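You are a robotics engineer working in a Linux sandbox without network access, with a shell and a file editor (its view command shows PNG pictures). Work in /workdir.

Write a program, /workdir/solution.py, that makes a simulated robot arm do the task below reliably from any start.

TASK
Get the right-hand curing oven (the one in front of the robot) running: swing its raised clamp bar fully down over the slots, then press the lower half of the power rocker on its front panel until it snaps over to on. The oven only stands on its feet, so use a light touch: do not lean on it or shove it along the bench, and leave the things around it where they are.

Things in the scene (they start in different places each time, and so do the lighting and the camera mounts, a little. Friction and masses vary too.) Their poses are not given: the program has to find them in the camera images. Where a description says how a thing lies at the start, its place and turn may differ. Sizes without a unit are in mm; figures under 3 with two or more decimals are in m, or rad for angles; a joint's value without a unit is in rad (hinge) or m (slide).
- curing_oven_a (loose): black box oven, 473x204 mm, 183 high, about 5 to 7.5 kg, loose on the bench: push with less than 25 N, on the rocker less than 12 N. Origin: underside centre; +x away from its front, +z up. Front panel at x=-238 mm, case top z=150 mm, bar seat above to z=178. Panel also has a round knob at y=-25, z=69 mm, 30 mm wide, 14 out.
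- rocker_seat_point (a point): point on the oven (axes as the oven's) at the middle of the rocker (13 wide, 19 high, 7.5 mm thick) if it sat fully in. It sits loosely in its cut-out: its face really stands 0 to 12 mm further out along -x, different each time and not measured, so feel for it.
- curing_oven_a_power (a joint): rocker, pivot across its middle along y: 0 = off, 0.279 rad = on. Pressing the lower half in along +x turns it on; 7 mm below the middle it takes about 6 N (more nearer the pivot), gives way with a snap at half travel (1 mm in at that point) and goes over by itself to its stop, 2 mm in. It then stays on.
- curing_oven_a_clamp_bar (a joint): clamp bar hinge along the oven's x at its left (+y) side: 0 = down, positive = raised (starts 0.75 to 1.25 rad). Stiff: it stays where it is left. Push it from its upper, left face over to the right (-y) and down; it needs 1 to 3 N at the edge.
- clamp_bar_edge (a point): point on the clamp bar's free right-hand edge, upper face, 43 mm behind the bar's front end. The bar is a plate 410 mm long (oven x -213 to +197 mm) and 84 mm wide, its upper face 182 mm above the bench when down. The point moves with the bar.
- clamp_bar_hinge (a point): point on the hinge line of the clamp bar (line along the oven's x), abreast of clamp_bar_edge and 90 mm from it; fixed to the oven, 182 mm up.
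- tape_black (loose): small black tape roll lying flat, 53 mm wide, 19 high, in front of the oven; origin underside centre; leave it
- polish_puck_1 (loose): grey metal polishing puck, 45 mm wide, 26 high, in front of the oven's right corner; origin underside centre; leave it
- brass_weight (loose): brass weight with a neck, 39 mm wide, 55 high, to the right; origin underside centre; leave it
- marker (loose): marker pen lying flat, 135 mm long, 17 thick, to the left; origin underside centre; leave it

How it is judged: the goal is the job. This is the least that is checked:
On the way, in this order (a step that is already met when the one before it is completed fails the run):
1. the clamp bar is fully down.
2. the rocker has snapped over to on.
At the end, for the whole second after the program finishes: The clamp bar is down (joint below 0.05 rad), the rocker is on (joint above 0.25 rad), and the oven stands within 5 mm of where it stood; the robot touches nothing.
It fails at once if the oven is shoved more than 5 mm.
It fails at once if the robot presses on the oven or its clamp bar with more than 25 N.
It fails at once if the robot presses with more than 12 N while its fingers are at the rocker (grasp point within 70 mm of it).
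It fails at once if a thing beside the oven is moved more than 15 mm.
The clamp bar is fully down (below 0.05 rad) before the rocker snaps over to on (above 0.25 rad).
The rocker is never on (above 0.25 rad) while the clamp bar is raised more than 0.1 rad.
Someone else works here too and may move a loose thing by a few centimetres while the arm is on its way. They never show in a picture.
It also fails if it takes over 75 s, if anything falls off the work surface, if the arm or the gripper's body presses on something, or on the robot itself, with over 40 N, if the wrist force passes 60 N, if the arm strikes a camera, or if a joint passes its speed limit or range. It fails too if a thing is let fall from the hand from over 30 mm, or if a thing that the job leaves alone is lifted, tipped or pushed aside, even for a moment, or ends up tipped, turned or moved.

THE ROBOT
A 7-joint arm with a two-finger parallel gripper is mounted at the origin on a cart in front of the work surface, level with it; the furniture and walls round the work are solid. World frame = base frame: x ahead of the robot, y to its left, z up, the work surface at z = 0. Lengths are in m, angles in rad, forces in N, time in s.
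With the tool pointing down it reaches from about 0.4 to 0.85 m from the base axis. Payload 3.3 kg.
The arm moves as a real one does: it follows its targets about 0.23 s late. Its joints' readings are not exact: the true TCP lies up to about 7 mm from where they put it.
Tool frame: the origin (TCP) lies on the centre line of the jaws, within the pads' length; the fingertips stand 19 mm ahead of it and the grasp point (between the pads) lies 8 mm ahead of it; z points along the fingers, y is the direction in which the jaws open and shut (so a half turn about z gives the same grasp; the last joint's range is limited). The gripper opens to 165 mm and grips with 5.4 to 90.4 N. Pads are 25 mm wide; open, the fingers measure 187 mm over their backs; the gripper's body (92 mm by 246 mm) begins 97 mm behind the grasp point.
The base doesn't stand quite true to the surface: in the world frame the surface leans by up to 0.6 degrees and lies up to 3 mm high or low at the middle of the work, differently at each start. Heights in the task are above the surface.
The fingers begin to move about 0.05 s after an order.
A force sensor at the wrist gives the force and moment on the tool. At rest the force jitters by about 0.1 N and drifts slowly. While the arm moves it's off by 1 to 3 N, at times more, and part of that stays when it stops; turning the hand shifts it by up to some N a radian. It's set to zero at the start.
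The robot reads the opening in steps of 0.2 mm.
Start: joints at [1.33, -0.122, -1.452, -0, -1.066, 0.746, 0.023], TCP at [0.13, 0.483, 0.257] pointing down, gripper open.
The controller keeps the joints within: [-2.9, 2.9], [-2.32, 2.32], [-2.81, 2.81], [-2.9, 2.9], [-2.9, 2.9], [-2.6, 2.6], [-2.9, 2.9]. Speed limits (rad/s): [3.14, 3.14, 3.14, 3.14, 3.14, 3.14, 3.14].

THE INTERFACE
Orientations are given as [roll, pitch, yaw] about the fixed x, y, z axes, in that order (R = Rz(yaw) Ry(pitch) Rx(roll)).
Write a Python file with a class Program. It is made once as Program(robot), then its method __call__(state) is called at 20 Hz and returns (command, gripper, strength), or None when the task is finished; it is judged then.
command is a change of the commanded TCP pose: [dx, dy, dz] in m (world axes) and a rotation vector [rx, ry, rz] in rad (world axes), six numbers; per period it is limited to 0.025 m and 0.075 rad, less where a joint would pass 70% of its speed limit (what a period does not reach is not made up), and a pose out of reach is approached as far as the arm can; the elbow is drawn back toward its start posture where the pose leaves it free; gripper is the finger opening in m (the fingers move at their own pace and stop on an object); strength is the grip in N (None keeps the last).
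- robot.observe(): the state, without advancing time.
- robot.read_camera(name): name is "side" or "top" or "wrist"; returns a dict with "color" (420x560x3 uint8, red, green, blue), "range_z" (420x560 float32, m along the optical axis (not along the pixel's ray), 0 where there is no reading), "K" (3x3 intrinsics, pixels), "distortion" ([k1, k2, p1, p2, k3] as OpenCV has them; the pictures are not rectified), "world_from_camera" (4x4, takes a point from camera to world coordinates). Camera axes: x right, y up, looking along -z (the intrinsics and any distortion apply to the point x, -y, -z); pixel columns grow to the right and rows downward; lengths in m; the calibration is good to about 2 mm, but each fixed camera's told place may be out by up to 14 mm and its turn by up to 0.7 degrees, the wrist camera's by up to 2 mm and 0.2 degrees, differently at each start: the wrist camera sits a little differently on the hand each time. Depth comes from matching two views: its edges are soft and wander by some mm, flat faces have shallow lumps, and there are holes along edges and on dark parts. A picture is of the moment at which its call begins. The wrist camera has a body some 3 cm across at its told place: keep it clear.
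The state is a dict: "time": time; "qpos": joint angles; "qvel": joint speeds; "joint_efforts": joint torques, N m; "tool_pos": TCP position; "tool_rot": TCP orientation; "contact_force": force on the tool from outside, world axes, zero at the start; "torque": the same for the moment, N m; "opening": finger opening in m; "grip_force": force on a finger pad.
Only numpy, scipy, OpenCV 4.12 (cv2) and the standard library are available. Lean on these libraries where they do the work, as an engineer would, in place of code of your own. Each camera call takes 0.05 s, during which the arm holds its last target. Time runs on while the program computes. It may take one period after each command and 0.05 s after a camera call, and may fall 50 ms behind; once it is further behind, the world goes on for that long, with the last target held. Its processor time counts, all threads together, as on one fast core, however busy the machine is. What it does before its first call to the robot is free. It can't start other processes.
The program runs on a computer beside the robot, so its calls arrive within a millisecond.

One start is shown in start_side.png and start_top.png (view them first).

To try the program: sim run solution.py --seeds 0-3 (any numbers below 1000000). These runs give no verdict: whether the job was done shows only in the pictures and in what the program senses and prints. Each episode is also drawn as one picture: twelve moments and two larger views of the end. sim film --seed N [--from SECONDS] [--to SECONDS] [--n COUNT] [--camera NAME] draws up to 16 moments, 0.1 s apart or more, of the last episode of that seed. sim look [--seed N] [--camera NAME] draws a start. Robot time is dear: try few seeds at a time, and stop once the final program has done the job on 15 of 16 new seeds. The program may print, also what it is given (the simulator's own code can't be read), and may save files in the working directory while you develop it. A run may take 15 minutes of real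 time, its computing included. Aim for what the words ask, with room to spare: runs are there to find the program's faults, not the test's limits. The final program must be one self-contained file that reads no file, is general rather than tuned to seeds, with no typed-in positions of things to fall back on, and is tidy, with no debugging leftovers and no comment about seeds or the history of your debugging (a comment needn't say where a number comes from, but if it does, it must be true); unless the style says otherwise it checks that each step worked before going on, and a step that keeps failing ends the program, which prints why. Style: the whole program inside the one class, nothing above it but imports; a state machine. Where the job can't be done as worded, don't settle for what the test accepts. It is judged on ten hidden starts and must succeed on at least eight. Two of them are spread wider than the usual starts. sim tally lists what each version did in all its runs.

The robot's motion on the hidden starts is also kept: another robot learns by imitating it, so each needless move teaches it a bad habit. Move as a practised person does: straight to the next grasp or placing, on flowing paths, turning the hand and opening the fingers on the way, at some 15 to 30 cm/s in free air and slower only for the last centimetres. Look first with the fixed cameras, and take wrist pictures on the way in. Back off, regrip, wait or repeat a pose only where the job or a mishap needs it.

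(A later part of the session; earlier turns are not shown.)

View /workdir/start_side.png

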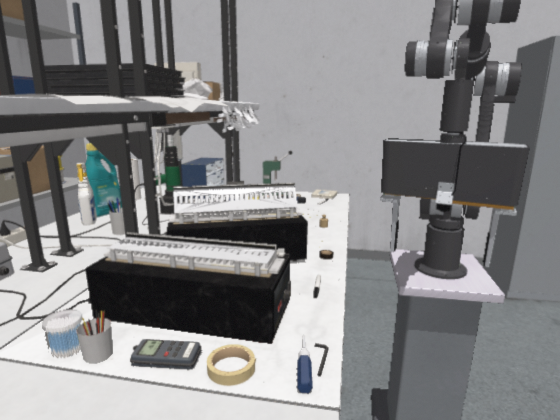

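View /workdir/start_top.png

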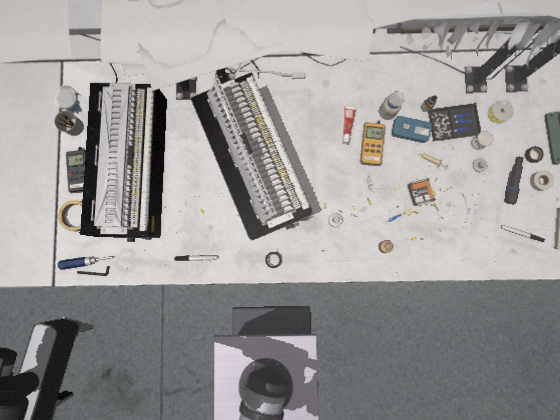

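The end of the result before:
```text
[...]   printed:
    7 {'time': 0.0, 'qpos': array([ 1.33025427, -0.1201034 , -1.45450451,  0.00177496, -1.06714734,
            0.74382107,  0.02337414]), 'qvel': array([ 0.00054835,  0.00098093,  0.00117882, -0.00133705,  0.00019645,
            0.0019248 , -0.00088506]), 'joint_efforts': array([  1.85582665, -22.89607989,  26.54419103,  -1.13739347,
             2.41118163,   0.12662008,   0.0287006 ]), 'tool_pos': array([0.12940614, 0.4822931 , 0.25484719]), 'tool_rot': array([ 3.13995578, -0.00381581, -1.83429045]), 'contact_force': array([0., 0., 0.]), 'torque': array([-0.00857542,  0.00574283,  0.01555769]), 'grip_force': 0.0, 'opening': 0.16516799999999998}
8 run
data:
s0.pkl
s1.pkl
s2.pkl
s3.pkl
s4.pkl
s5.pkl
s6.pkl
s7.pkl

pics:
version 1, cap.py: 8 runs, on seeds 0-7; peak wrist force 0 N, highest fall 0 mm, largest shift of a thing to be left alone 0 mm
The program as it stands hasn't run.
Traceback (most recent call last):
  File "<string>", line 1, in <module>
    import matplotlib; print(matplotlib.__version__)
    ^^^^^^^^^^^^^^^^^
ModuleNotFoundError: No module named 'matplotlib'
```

```bash
cd /workdir; cat > v.py <<'E'
import pickle,numpy as np,cv2
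D=[pickle.load(open(f'data/s{k}.pkl','rb')) for k in range(8)]
t=[d['top']['color'][30:330,60:460,::-1] for d in D]
cv2.imwrite('pics/a.png',np.vstack([np.hstack(t[:4]),np.hstack(t[4:])]))
t=[cv2.resize(d['side']['color'][140:320,140:380,::-1],None,fx=2,fy=2,interpolation=cv2.INTER_CUBIC) for d in D]
cv2.imwrite('pics/b.png',np.vstack([np.hstack(t[:4]),np.hstack(t[4:])]))
d=D[0]
def dep(z,a,b):
    im=cv2.applyColorMap(np.clip((z-a)/(b-a)*255,0,255).astype(np.uint8),cv2.COLORMAP_TURBO); im[z==0]=0; return im
cv2.imwrite('pics/c.png',np.vstack([np.hstack([d[n]['color'][...,::-1] for n in('top','side','wrist')]),np.hstack([dep(d[n]['range_z'],a,b) for n,a,b in(('top',1.2,1.6),('side',.6,1.8),('wrist',.1,1.5))])]))
E
python3 v.py
```

View /workdir/pics/a.png

View /workdir/pics/b.png

View /workdir/pics/c.png

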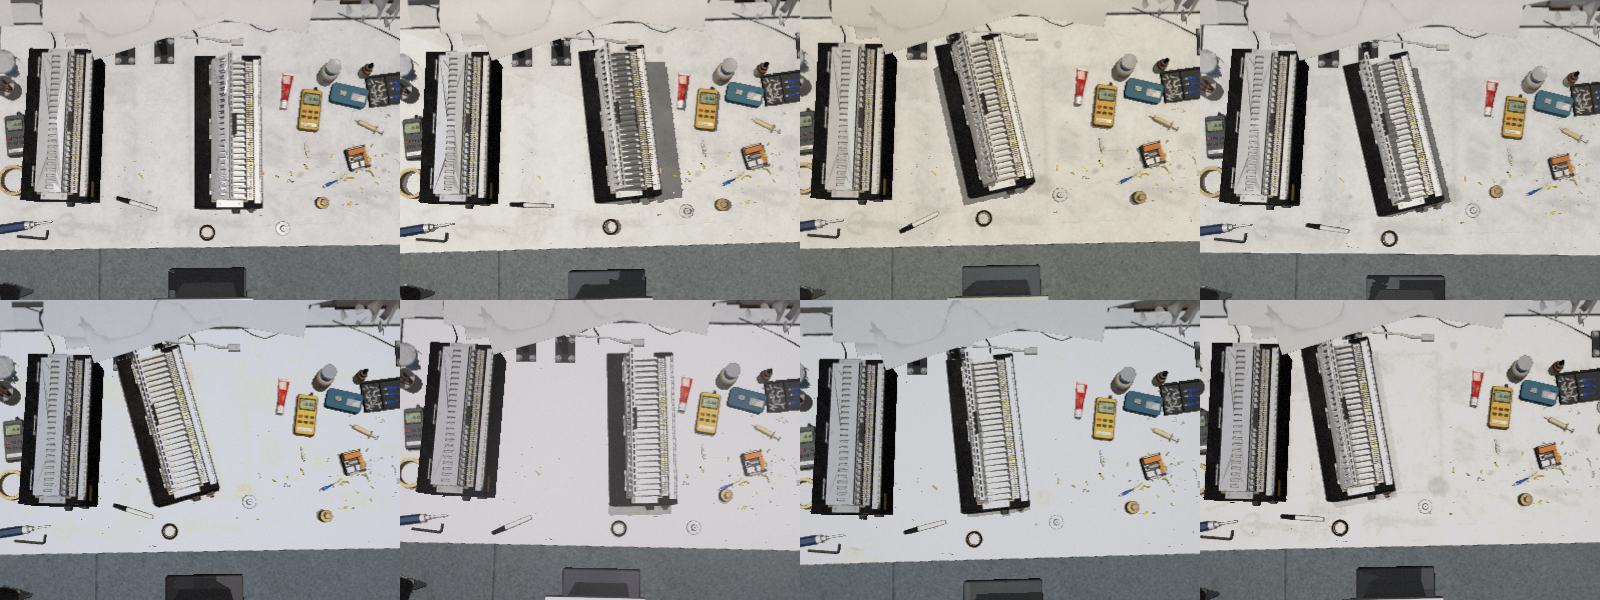

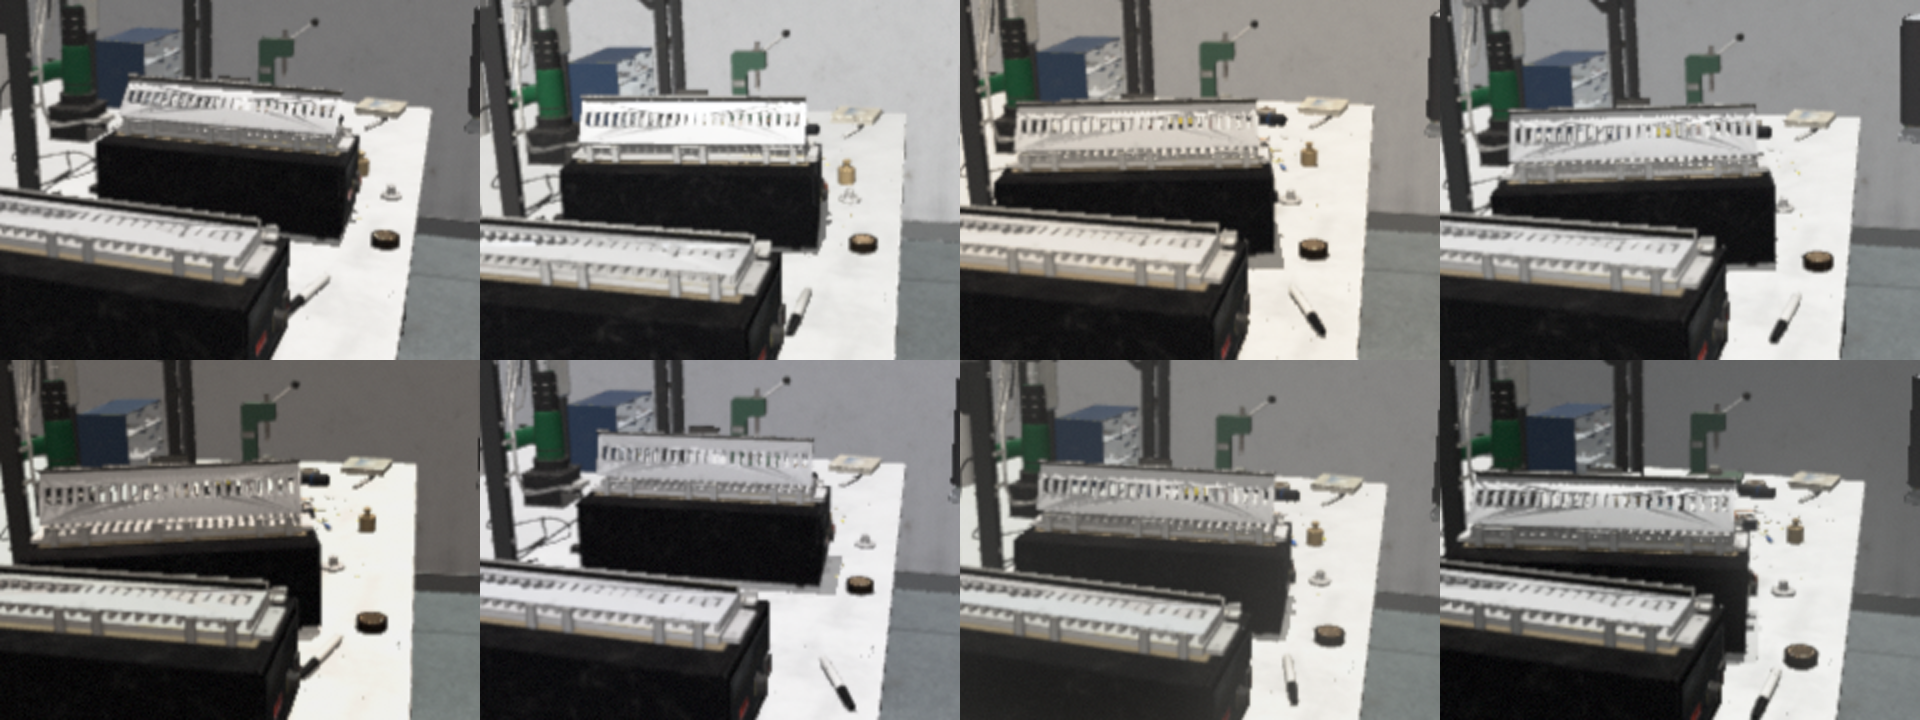

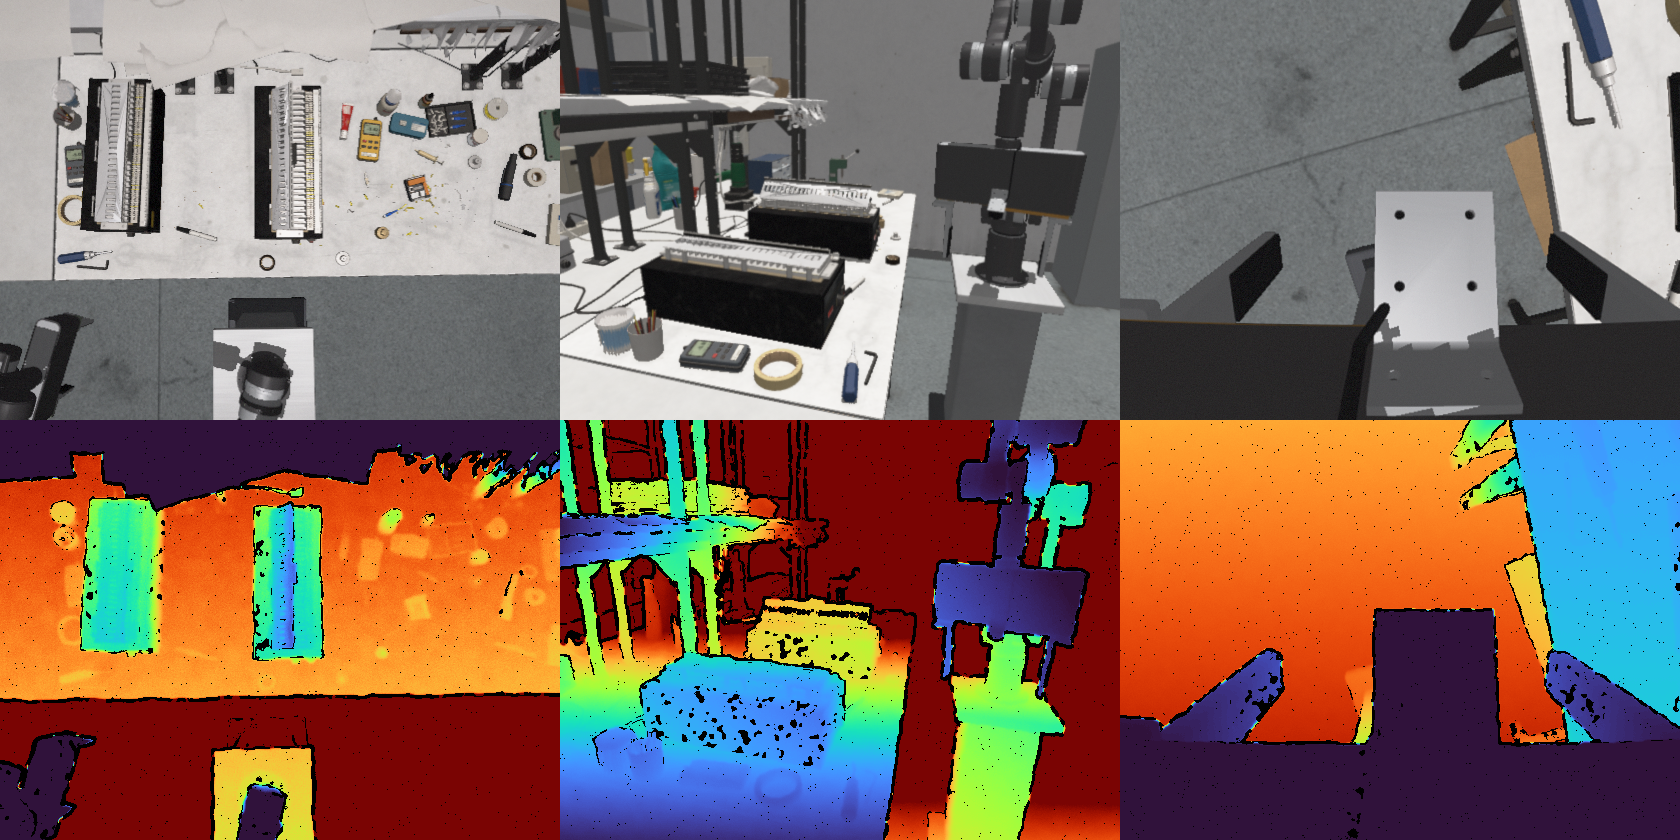

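```bash
cd /workdir; cat > u.py <<'E'
import pickle,numpy as np,cv2
from scipy.spatial.transform import Rotation as Ro
np.set_printoptions(precision=4,suppress=True,linewidth=160)
def cloud(c):
    h,w=c['range_z'].shape
    uv=np.stack(np.meshgrid(np.arange(w),np.arange(h)),-1).reshape(-1,1,2).astype(np.float64)
    n=cv2.undistortPoints(uv,c['K'],np.array(c['distortion'])).reshape(h,w,2)
    z=c['range_z']
    P=np.stack([n[...,0]*z,-n[...,1]*z,-z],-1)
    T=c['world_from_camera']
    return P@T[:3,:3].T+T[:3,3], z>0
def plot(P,C,ax,rng,s=2000,grid=0.05):
    (a0,a1),(b0,b1)=rng
    im=np.full((int((b1-b0)*s),int((a1-a0)*s),3),(200,230,200),np.uint8)
    for g in np.arange(np.ceil(a0/grid)*grid,a1,grid):
        x=int((g-a0)*s); cv2.line(im,(x,0),(x,9999),(255,150,150),1); cv2.putText(im,f'{g*1000:.0f}',(x+2,12),0,.4,(255,0,0))
    for g in np.arange(np.ceil(b0/grid)*grid,b1,grid):
        y=int((b1-g)*s); cv2.line(im,(0,y),(9999,y),(255,150,150),1); cv2.putText(im,f'{g*1000:.0f}',(2,y-2),0,.4,(255,0,0))
    u=((P[:,ax[0]]-a0)*s).astype(int); v=((b1-P[:,ax[1]])*s).astype(int)
    m=(u>=0)&(u<im.shape[1]-1)&(v>=0)&(v<im.shape[0]-1)
    for du in (0,1):
      for dv in (0,1): im[v[m]+dv,u[m]+du]=C[m][:,::-1]
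    return im
def tile(ims,n):
    h=max(i.shape[0] for i in ims); w=max(i.shape[1] for i in ims)
    ims=[np.pad(i,((0,h-i.shape[0]),(0,w-i.shape[1]),(0,0))) for i in ims]
    while len(ims)%n: ims.append(np.zeros_like(ims[0]))
    return np.vstack([np.hstack(ims[i:i+n]) for i in range(0,len(ims),n)])
E
cat > v.py <<'E'
from u import *
d=pickle.load(open('data/s0.pkl','rb'))
st=d['st'];R=Ro.from_euler('xyz',st['tool_rot']).as_matrix()
ims=[]
for n in('wrist','side'):
    P,m=cloud(d[n]);Q=(P[m]-st['tool_pos'])@R;C=d[n]['color'][m]
    k=(np.abs(Q[:,0])<.15)&(np.abs(Q[:,1])<.15)&(Q[:,2]<.05)&(Q[:,2]>-.4)
    ims+=[plot(Q[k],C[k],(0,2),((-.15,.15),(-.3,.05))),plot(Q[k],C[k],(1,2),((-.15,.15),(-.3,.05))),plot(Q[k],C[k],(1,0),((-.15,.15),(-.15,.15)))]
T=d['wrist']['world_from_camera'];print(R.T@(T[:3,3]-st['tool_pos']),R.T@T[:3,:3])
cv2.imwrite('pics/a.png',tile(ims,3))
ims=[]
for n in('top','side'):
    P,m=cloud(d[n]);Q=P[m];C=d[n]['color'][m]
    k=(Q[:,2]>-.05)&(Q[:,2]<.9)&(np.abs(Q[:,1]+.1)<.3)
    o=np.argsort(Q[k][:,2])
    ims+=[plot(Q[k][o],C[k][o],(0,1),((-.1,1.1),(-.4,.2)),800,.1),plot(Q[k],C[k],(0,2),((-.1,1.1),(-.05,.7)),800,.1)]
cv2.imwrite('pics/b.png',tile(ims,2))
E
python3 v.py
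```

View /workdir/pics/a.png

View /workdir/pics/b.png

```text
[-0.078   0.0065 -0.1892] [[-0.0003 -0.9708 -0.24  ]
 [-1.      0.0007 -0.0013]
 [ 0.0014  0.24   -0.9708]]
```

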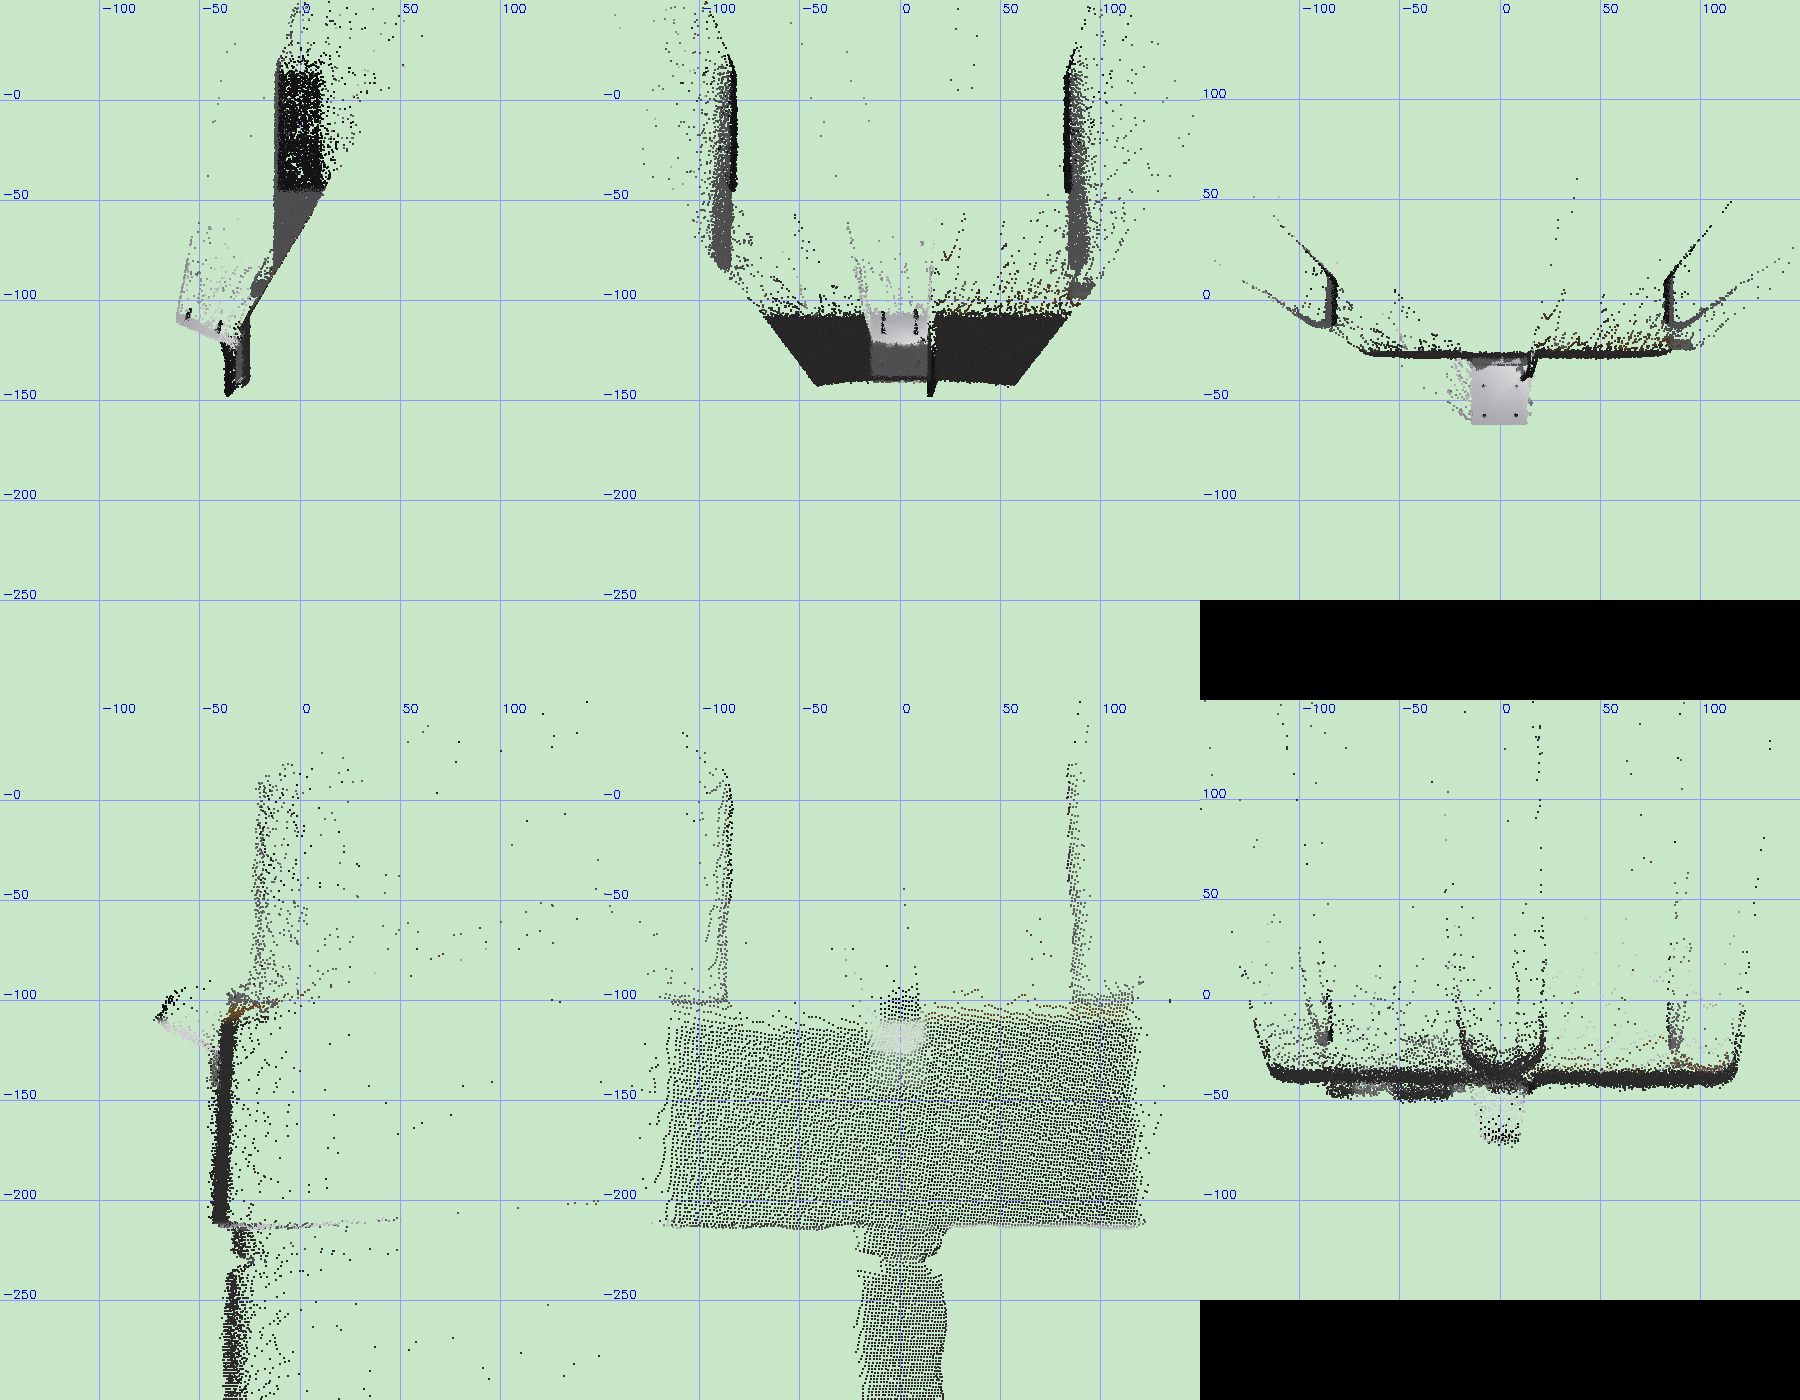

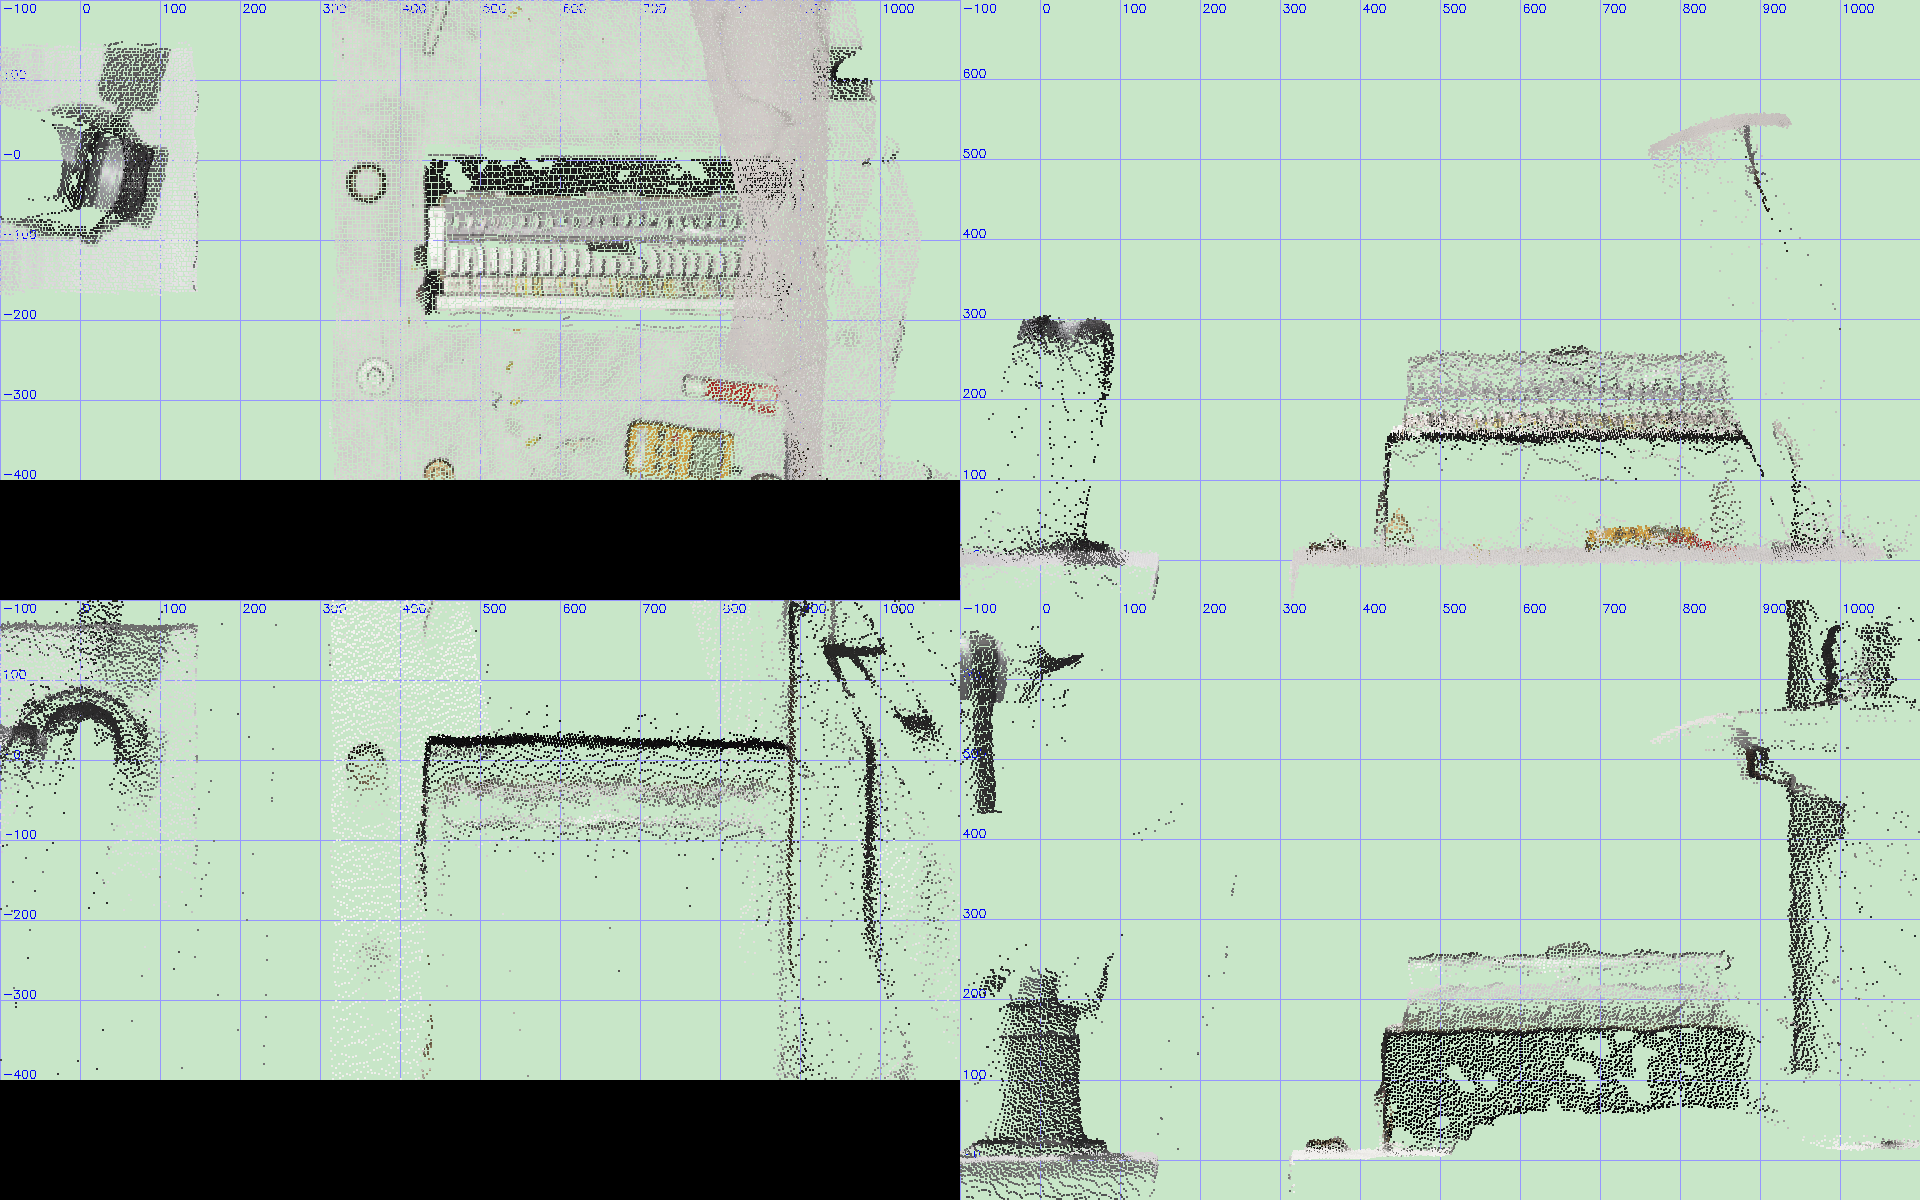

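```bash
cd /workdir; cat > ex.py <<'E'
import numpy as np, pickle
from scipy.spatial.transform import Rotation as Ro
def ori(yaw,tilt,spin=0):
    return Ro.from_euler('z',yaw)*Ro.from_euler('y',-tilt)*Ro.from_euler('y',np.pi)*Ro.from_euler('z',spin)
class Program:
    def __init__(s, robot):
        s.r=robot; s.g=s.run(); s.log=[]; s.pics=[]; s.op=0.165
    def go(s,p,R,T):
        p0,R0=s.p.copy(),s.R; rv=(R*R0.inv()).as_rotvec(); n=int(T*20)
        for i in range(1,n+1):
            u=i/n; u=u*u*(3-2*u)
            pn=p0+u*(np.array(p)-p0); Rn=Ro.from_rotvec(u*rv)*R0
            c=np.r_[pn-s.p,(Rn*s.R.inv()).as_rotvec()]; s.p,s.R=pn,Rn
            yield c
    def snap(s):
        for i in range(14): yield np.zeros(6)
        d={n:s.r.read_camera(n) for n in ("wrist","side","top")}; d['st']=s.st; s.pics.append(d)
        print(s.st['tool_pos'].round(4),s.p,s.st['qpos'].round(2),s.st['contact_force'].round(2),((Ro.from_euler('xyz',s.st['tool_rot'])*s.R.inv()).as_rotvec()).round(4))
    def run(s):
        s.p=s.st['tool_pos'].copy(); s.R=Ro.from_euler('xyz',s.st['tool_rot'])
        s.op=0
        yield from s.go([.38,.2,.33],ori(.5,.3),2); yield from s.snap()
        yield from s.go([.38,-.1,.28],ori(0,.6),2); yield from s.snap()
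        yield from s.go([.36,-.10,.16],ori(0,.8),2); yield from s.snap()
        yield from s.go([.36,-.10,.11],ori(0,1.0),2); yield from s.snap()
        s.op=.1
        yield from s.go([.39,-.11,.08],ori(0,.8),2); yield from s.snap()
        s.op=0
        yield from s.go([.39,-.16,.08],ori(0,.8),1); yield from s.snap()
        yield from s.go([.36,-.16,.2],ori(0,.6,1.5),3); yield from s.snap()
    def __call__(s, st):
        s.st=st
        try: c=next(s.g)
        except StopIteration:
            pickle.dump((s.log,s.pics),open('data/ex.pkl','wb')); return None
        s.log.append((st,s.p.copy(),s.R.as_rotvec()))
        return c,s.op,20
E
sim run ex.py --seeds 3; ls pics
```

```text
seed 3: ran (21.25 s)
  peaks (forces smoothed over 0.04 s; joint_speed as a share of its limit): {'wrist_N': 1.62, 'joint_speed': 0.34}
  printed:
    [0.3803 0.1995 0.3306] [0.38 0.2  0.33] [ 0.52 -0.57 -1.67 -0.01 -1.15  0.59  0.01] [-0.07 -0.2  -0.54] [-0.0016 -0.001   0.0007]
    [ 0.3812 -0.1007  0.2819] [ 0.38 -0.1   0.28] [-0.68 -1.   -2.07  0.36 -1.19  0.39 -0.58] [ 0.32 -0.8  -0.25] [-0.0033 -0.0033 -0.0005]
    [ 0.3613 -0.1001  0.1612] [ 0.36 -0.1   0.16] [-1.48 -1.41 -2.52  0.83 -1.52  0.31 -1.18] [-0.28 -1.06  0.3 ] [-0.0009 -0.0028 -0.0001]
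    [ 0.361  -0.1002  0.1109] [ 0.36 -0.1   0.11] [-2.02 -1.23 -2.73  0.98 -2.04 -0.05 -1.77] [-0.41 -0.46  0.16] [-0.0005 -0.0021 -0.0011]
    [ 0.3911 -0.1114  0.0827] [ 0.39 -0.11  0.08] [-1.21 -1.08 -2.58  0.76 -1.56 -0.19 -1.27] [-0.35 -0.43  0.29] [-0.0041 -0.0023 -0.0009]
    [ 0.3911 -0.1615  0.0828] [ 0.39 -0.16  0.08] [-1.31 -0.95 -2.54  0.79 -1.38 -0.02 -1.41] [ 0.16 -0.6   0.37] [-0.0038 -0.0025 -0.0013]
    [ 0.3609 -0.1607  0.2021] [ 0.36 -0.16  0.2 ] [-1.03 -0.89 -2.15  0.5  -1.39  0.16  0.54] [-0.08 -1.08 -0.17] [-0.0028  0.001  -0.    ]
seed 3 drawn, picture: /workdir/pics/film_9_3.png
1 run
a.png
b.png
c.png
film_9_3.png
```

```bash
cd /workdir; cat > v.py <<'E'
from u import *
log,pics=pickle.load(open('data/ex.pkl','rb'))
cv2.imwrite('pics/a.png',tile([p['wrist']['color'][...,::-1] for p in pics]+[pics[k]['side']['color'][...,::-1] for k in (3,5)],3))
E
python3 v.py
```

View /workdir/pics/a.png

View /workdir/pics/film_9_3.png

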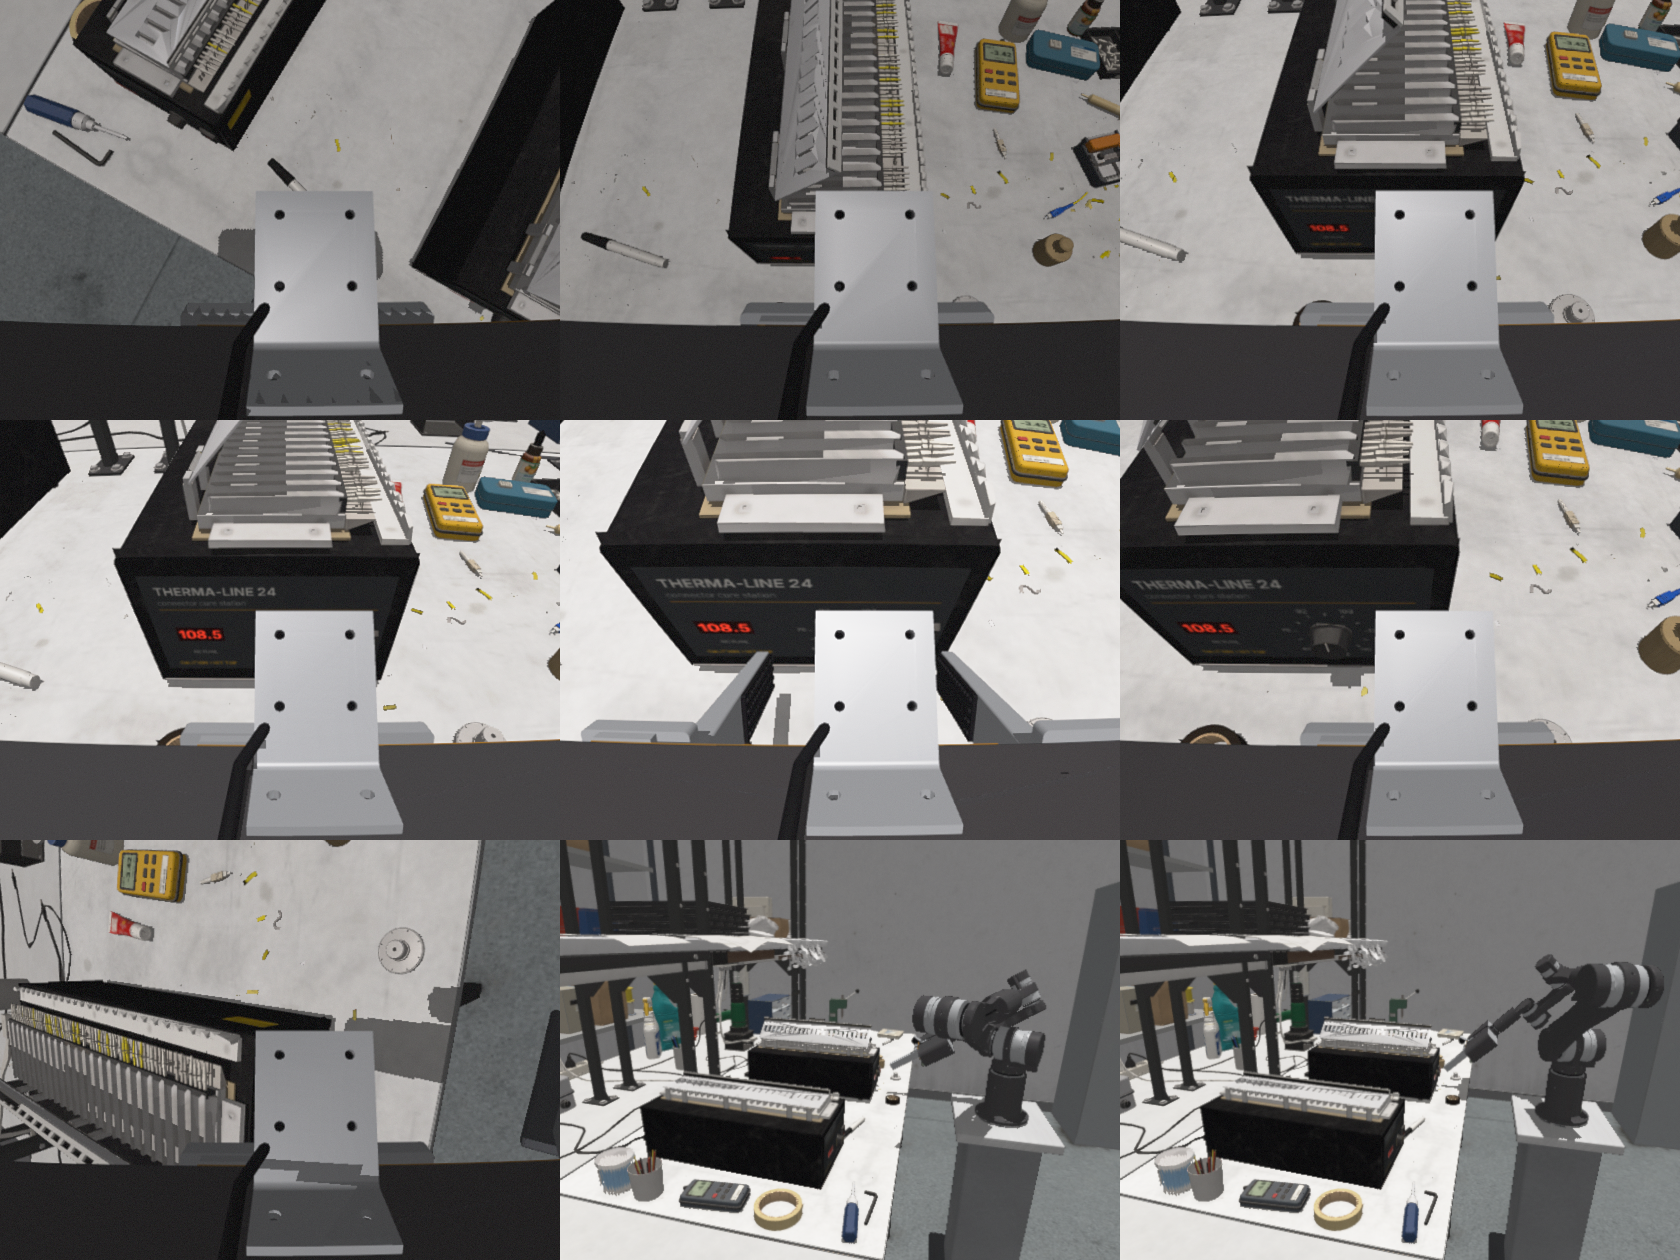

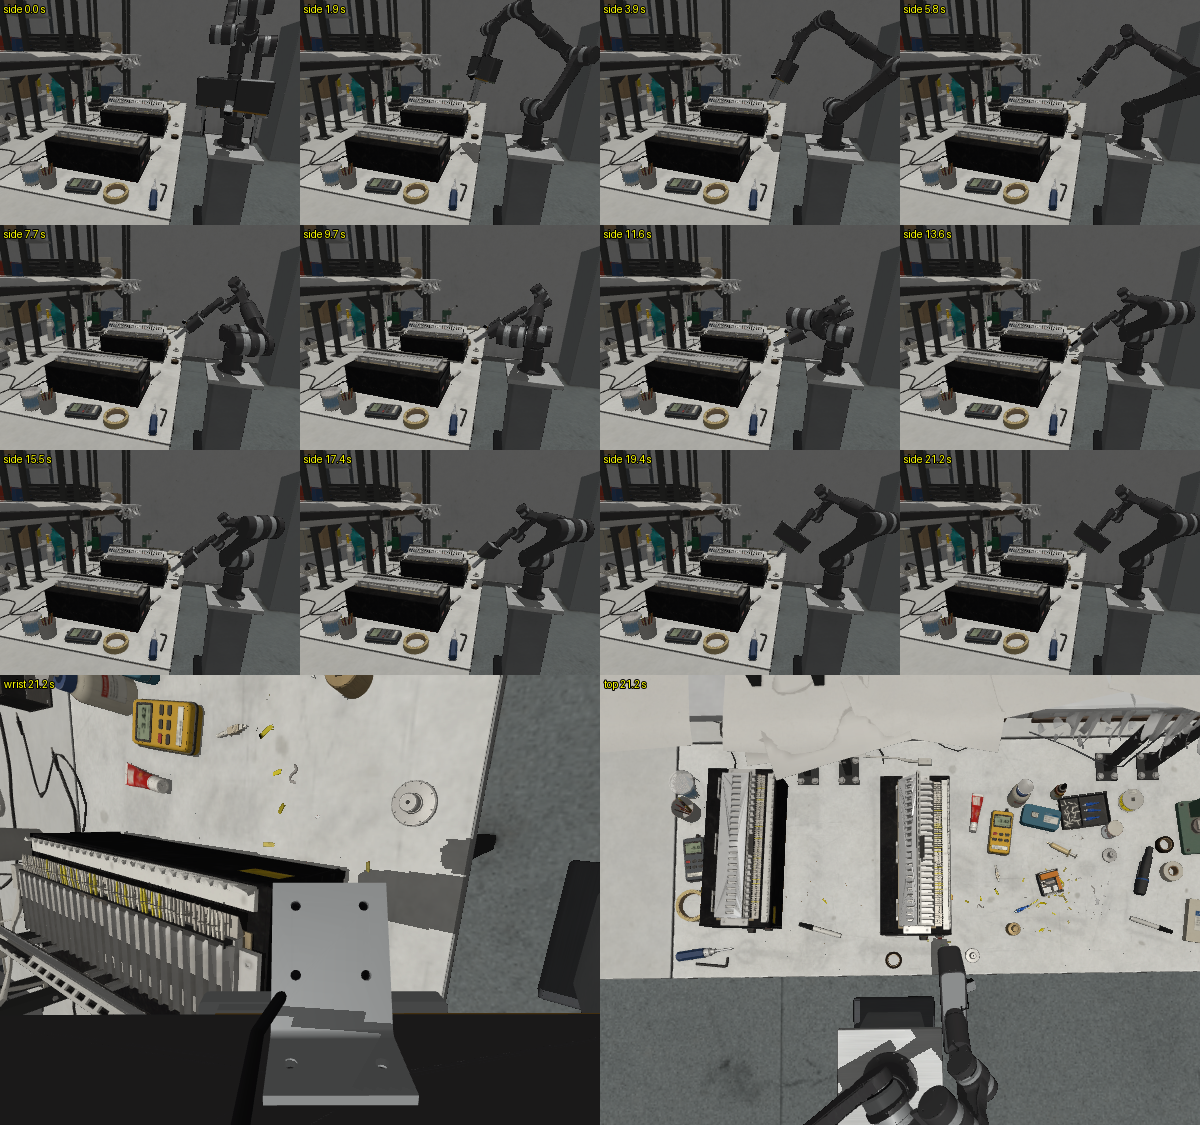

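```bash
cd /workdir; cat > kin.py <<'E'
from u import *
from scipy.optimize import least_squares
import itertools
log,pics=pickle.load(open('data/ex.pkl','rb'))
Q=np.array([l[0]['qpos'] for l in log])[::3];P=np.array([l[0]['tool_pos'] for l in log])[::3];RR=Ro.from_euler('xyz',[l[0]['tool_rot'] for l in log][::3])
Z=np.array([0,0,1.]);Y=np.array([0,1.,0])
def rot(Q,sg):
    R=Ro.identity(len(Q));out=[]
    for i,a in enumerate([Z,Y,Y,Z,Y,Y,Z]):
        R=R*Ro.from_rotvec(np.outer(Q[:,i]*sg[i],a));out.append(R)
    return out
best=[]
for sg in itertools.product([1,-1],repeat=7):
    E=rot(Q,sg)[-1].inv()*RR
    best.append((np.std((E*E.mean().inv()).magnitude())+np.mean((E*E.mean().inv()).magnitude()),sg,E.mean().as_rotvec()))
best.sort(key=lambda b:b[0]);print(best[:3])
for b in best[:2]:
  Rs=[r.as_matrix() for r in rot(Q,b[1])]
  A=np.concatenate([np.tile(np.eye(3),(len(Q),1,1))]+Rs,2).reshape(-1,24)
  x=np.linalg.lstsq(A,P.ravel(),rcond=1e-6)[0];print(x.reshape(8,3),np.abs(A@x-P.ravel()).max())
T=np.array([l[0]['time'] for l in log]);Pc=np.array([l[1] for l in log]);Pm=np.array([l[0]['tool_pos'] for l in log]);F=np.array([l[0]['contact_force'] for l in log])
for i in range(0,60,2):print(round(T[i],2),Pc[i],Pm[i],F[i],round(log[i][0]['opening'],4))
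E
python3 kin.py
```

```text
[(np.float64(5.83138737780719e-16), (1, 1, -1, 1, -1, 1, 1), array([-0.,  0., -0.])), (np.float64(0.5421747167029545), (1, -1, 1, -1, -1, -1, -1), array([ 0.315 , -3.1189,  0.134 ])), (np.float64(0.5971574048228124), (1, 1, -1, 1, 1, -1, -1), array([ 0.    , -3.0857, -0.1257]))]
[[ 0.      0.      0.1186]
 [-0.      0.0031  0.1186]
 [-0.      0.0031  0.368 ]
 [ 0.      0.0031  0.2329]
 [-0.     -0.007   0.2329]
 [ 0.     -0.007   0.136 ]
 [ 0.     -0.007   0.1782]
 [ 0.     -0.      0.1782]] 2.0539125955565396e-15
[[ 0.0601  0.0214  0.1199]
 [ 0.4505  0.137   0.1199]
 [-0.0883  0.137  -0.0372]
 [ 0.2541  0.137   0.1091]
 [ 0.2201 -0.1515  0.1091]
 [ 0.0831 -0.1515 -0.5874]
 [ 0.0237 -0.1515  0.0666]
 [ 0.0017  0.0577  0.0666]] 0.07585333679890854
0.0 [0.1301 0.4826 0.2563] [0.1296 0.4831 0.2562] [0. 0. 0.] 0.1652
0.1 [0.1336 0.4786 0.2574] [0.1296 0.4831 0.2562] [-0.0858 -0.0405 -0.0331] 0.1594
0.2 [0.1404 0.4709 0.2594] [0.1297 0.4831 0.2567] [-0.1843  0.1823  0.1923] 0.1365
0.3 [0.1499 0.4601 0.2622] [0.1311 0.4814 0.2589] [-0.6762  1.1827 -0.7641] 0.1105
0.4 [0.1619 0.4466 0.2657] [0.1363 0.4753 0.2605] [-0.6886  0.9733 -0.5594] 0.0841
0.5 [0.176  0.4307 0.2699] [0.145  0.4659 0.2627] [-1.6648 -1.1214  0.4451] 0.0575
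0.6 [0.1918 0.4128 0.2745] [0.1561 0.4538 0.2658] [-0.7591  1.891   1.0674] 0.0311
0.7 [0.2088 0.3935 0.2795] [0.169  0.4394 0.2696] [0.201  1.6678 0.1833] 0.0067
0.8 [0.2268 0.3732 0.2848] [0.1831 0.4218 0.2739] [-1.0414  0.9424 -2.5161] 0.0007
0.9 [0.2454 0.3522 0.2903] [0.1993 0.404  0.2788] [ 0.5878  2.4471 -1.3077] 0.0004
1.0 [0.2642 0.3309 0.2959] [0.2166 0.3848 0.2839] [-0.317   1.1807 -0.79  ] 0.0004
1.1 [0.2828 0.3099 0.3013] [0.2346 0.3646 0.2892] [ 1.1061  0.4781 -1.553 ] 0.0004
1.2 [0.3008 0.2896 0.3066] [0.2529 0.3439 0.2946] [ 0.0049 -0.3549 -0.8762] 0.0004
1.3 [0.3178 0.2703 0.3117] [0.2714 0.3231 0.2999] [-0.0804 -1.3225 -0.1523] 0.0004
1.4 [0.3336 0.2525 0.3163] [0.2897 0.3023 0.3052] [ 0.2813 -0.9529 -0.4009] 0.0004
1.5 [0.3477 0.2365 0.3205] [0.3078 0.2817 0.3103] [-1.0522  0.1503 -2.2295] 0.0004
1.6 [0.3597 0.223  0.324 ] [0.3243 0.2626 0.3151] [-0.7825 -1.4255  2.9801] 0.0004
1.7 [0.3692 0.2122 0.3268] [0.3385 0.2452 0.3192] [ 1.4899 -0.3016  2.2613] 0.0004
1.8 [0.376  0.2045 0.3288] [0.3506 0.2298 0.3226] [ 0.667  -1.4865 -0.1283] 0.0004
1.9 [0.3795 0.2005 0.3299] [0.3612 0.2173 0.3257] [ 0.6959 -1.9053 -1.7223] 0.0004
2.0 [0.38 0.2  0.33] [0.3691 0.2076 0.3277] [-0.0076 -0.3046  0.9669] 0.0004
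2.1 [0.38 0.2  0.33] [0.3747 0.202  0.3291] [-0.5883 -1.0372  0.4507] 0.0004
2.2 [0.38 0.2  0.33] [0.3778 0.1999 0.3298] [ 0.2564 -0.2943 -0.1951] 0.0004
2.3 [0.38 0.2  0.33] [0.3791 0.1994 0.3301] [ 0.5121 -0.5537 -0.1162] 0.0004
2.4 [0.38 0.2  0.33] [0.3797 0.1994 0.3303] [-0.1424 -0.4139  0.5431] 0.0004
2.5 [0.38 0.2  0.33] [0.38   0.1994 0.3305] [-0.0173 -0.6759 -0.2375] 0.0004
2.6 [0.38 0.2  0.33] [0.3802 0.1995 0.3305] [-0.0214 -0.3933 -0.3751] 0.0004
2.7 [0.38   0.1994 0.3299] [0.3803 0.1995 0.3306] [-0.0741 -0.1977 -0.5369] 0.0004
2.95 [0.38   0.1952 0.3292] [0.3806 0.1996 0.3312] [-0.0972 -0.2841 -0.1766] 0.0004
3.05 [0.38   0.1871 0.3279] [0.381  0.1992 0.3316] [-0.0947 -0.5545 -0.5783] 0.0004
```

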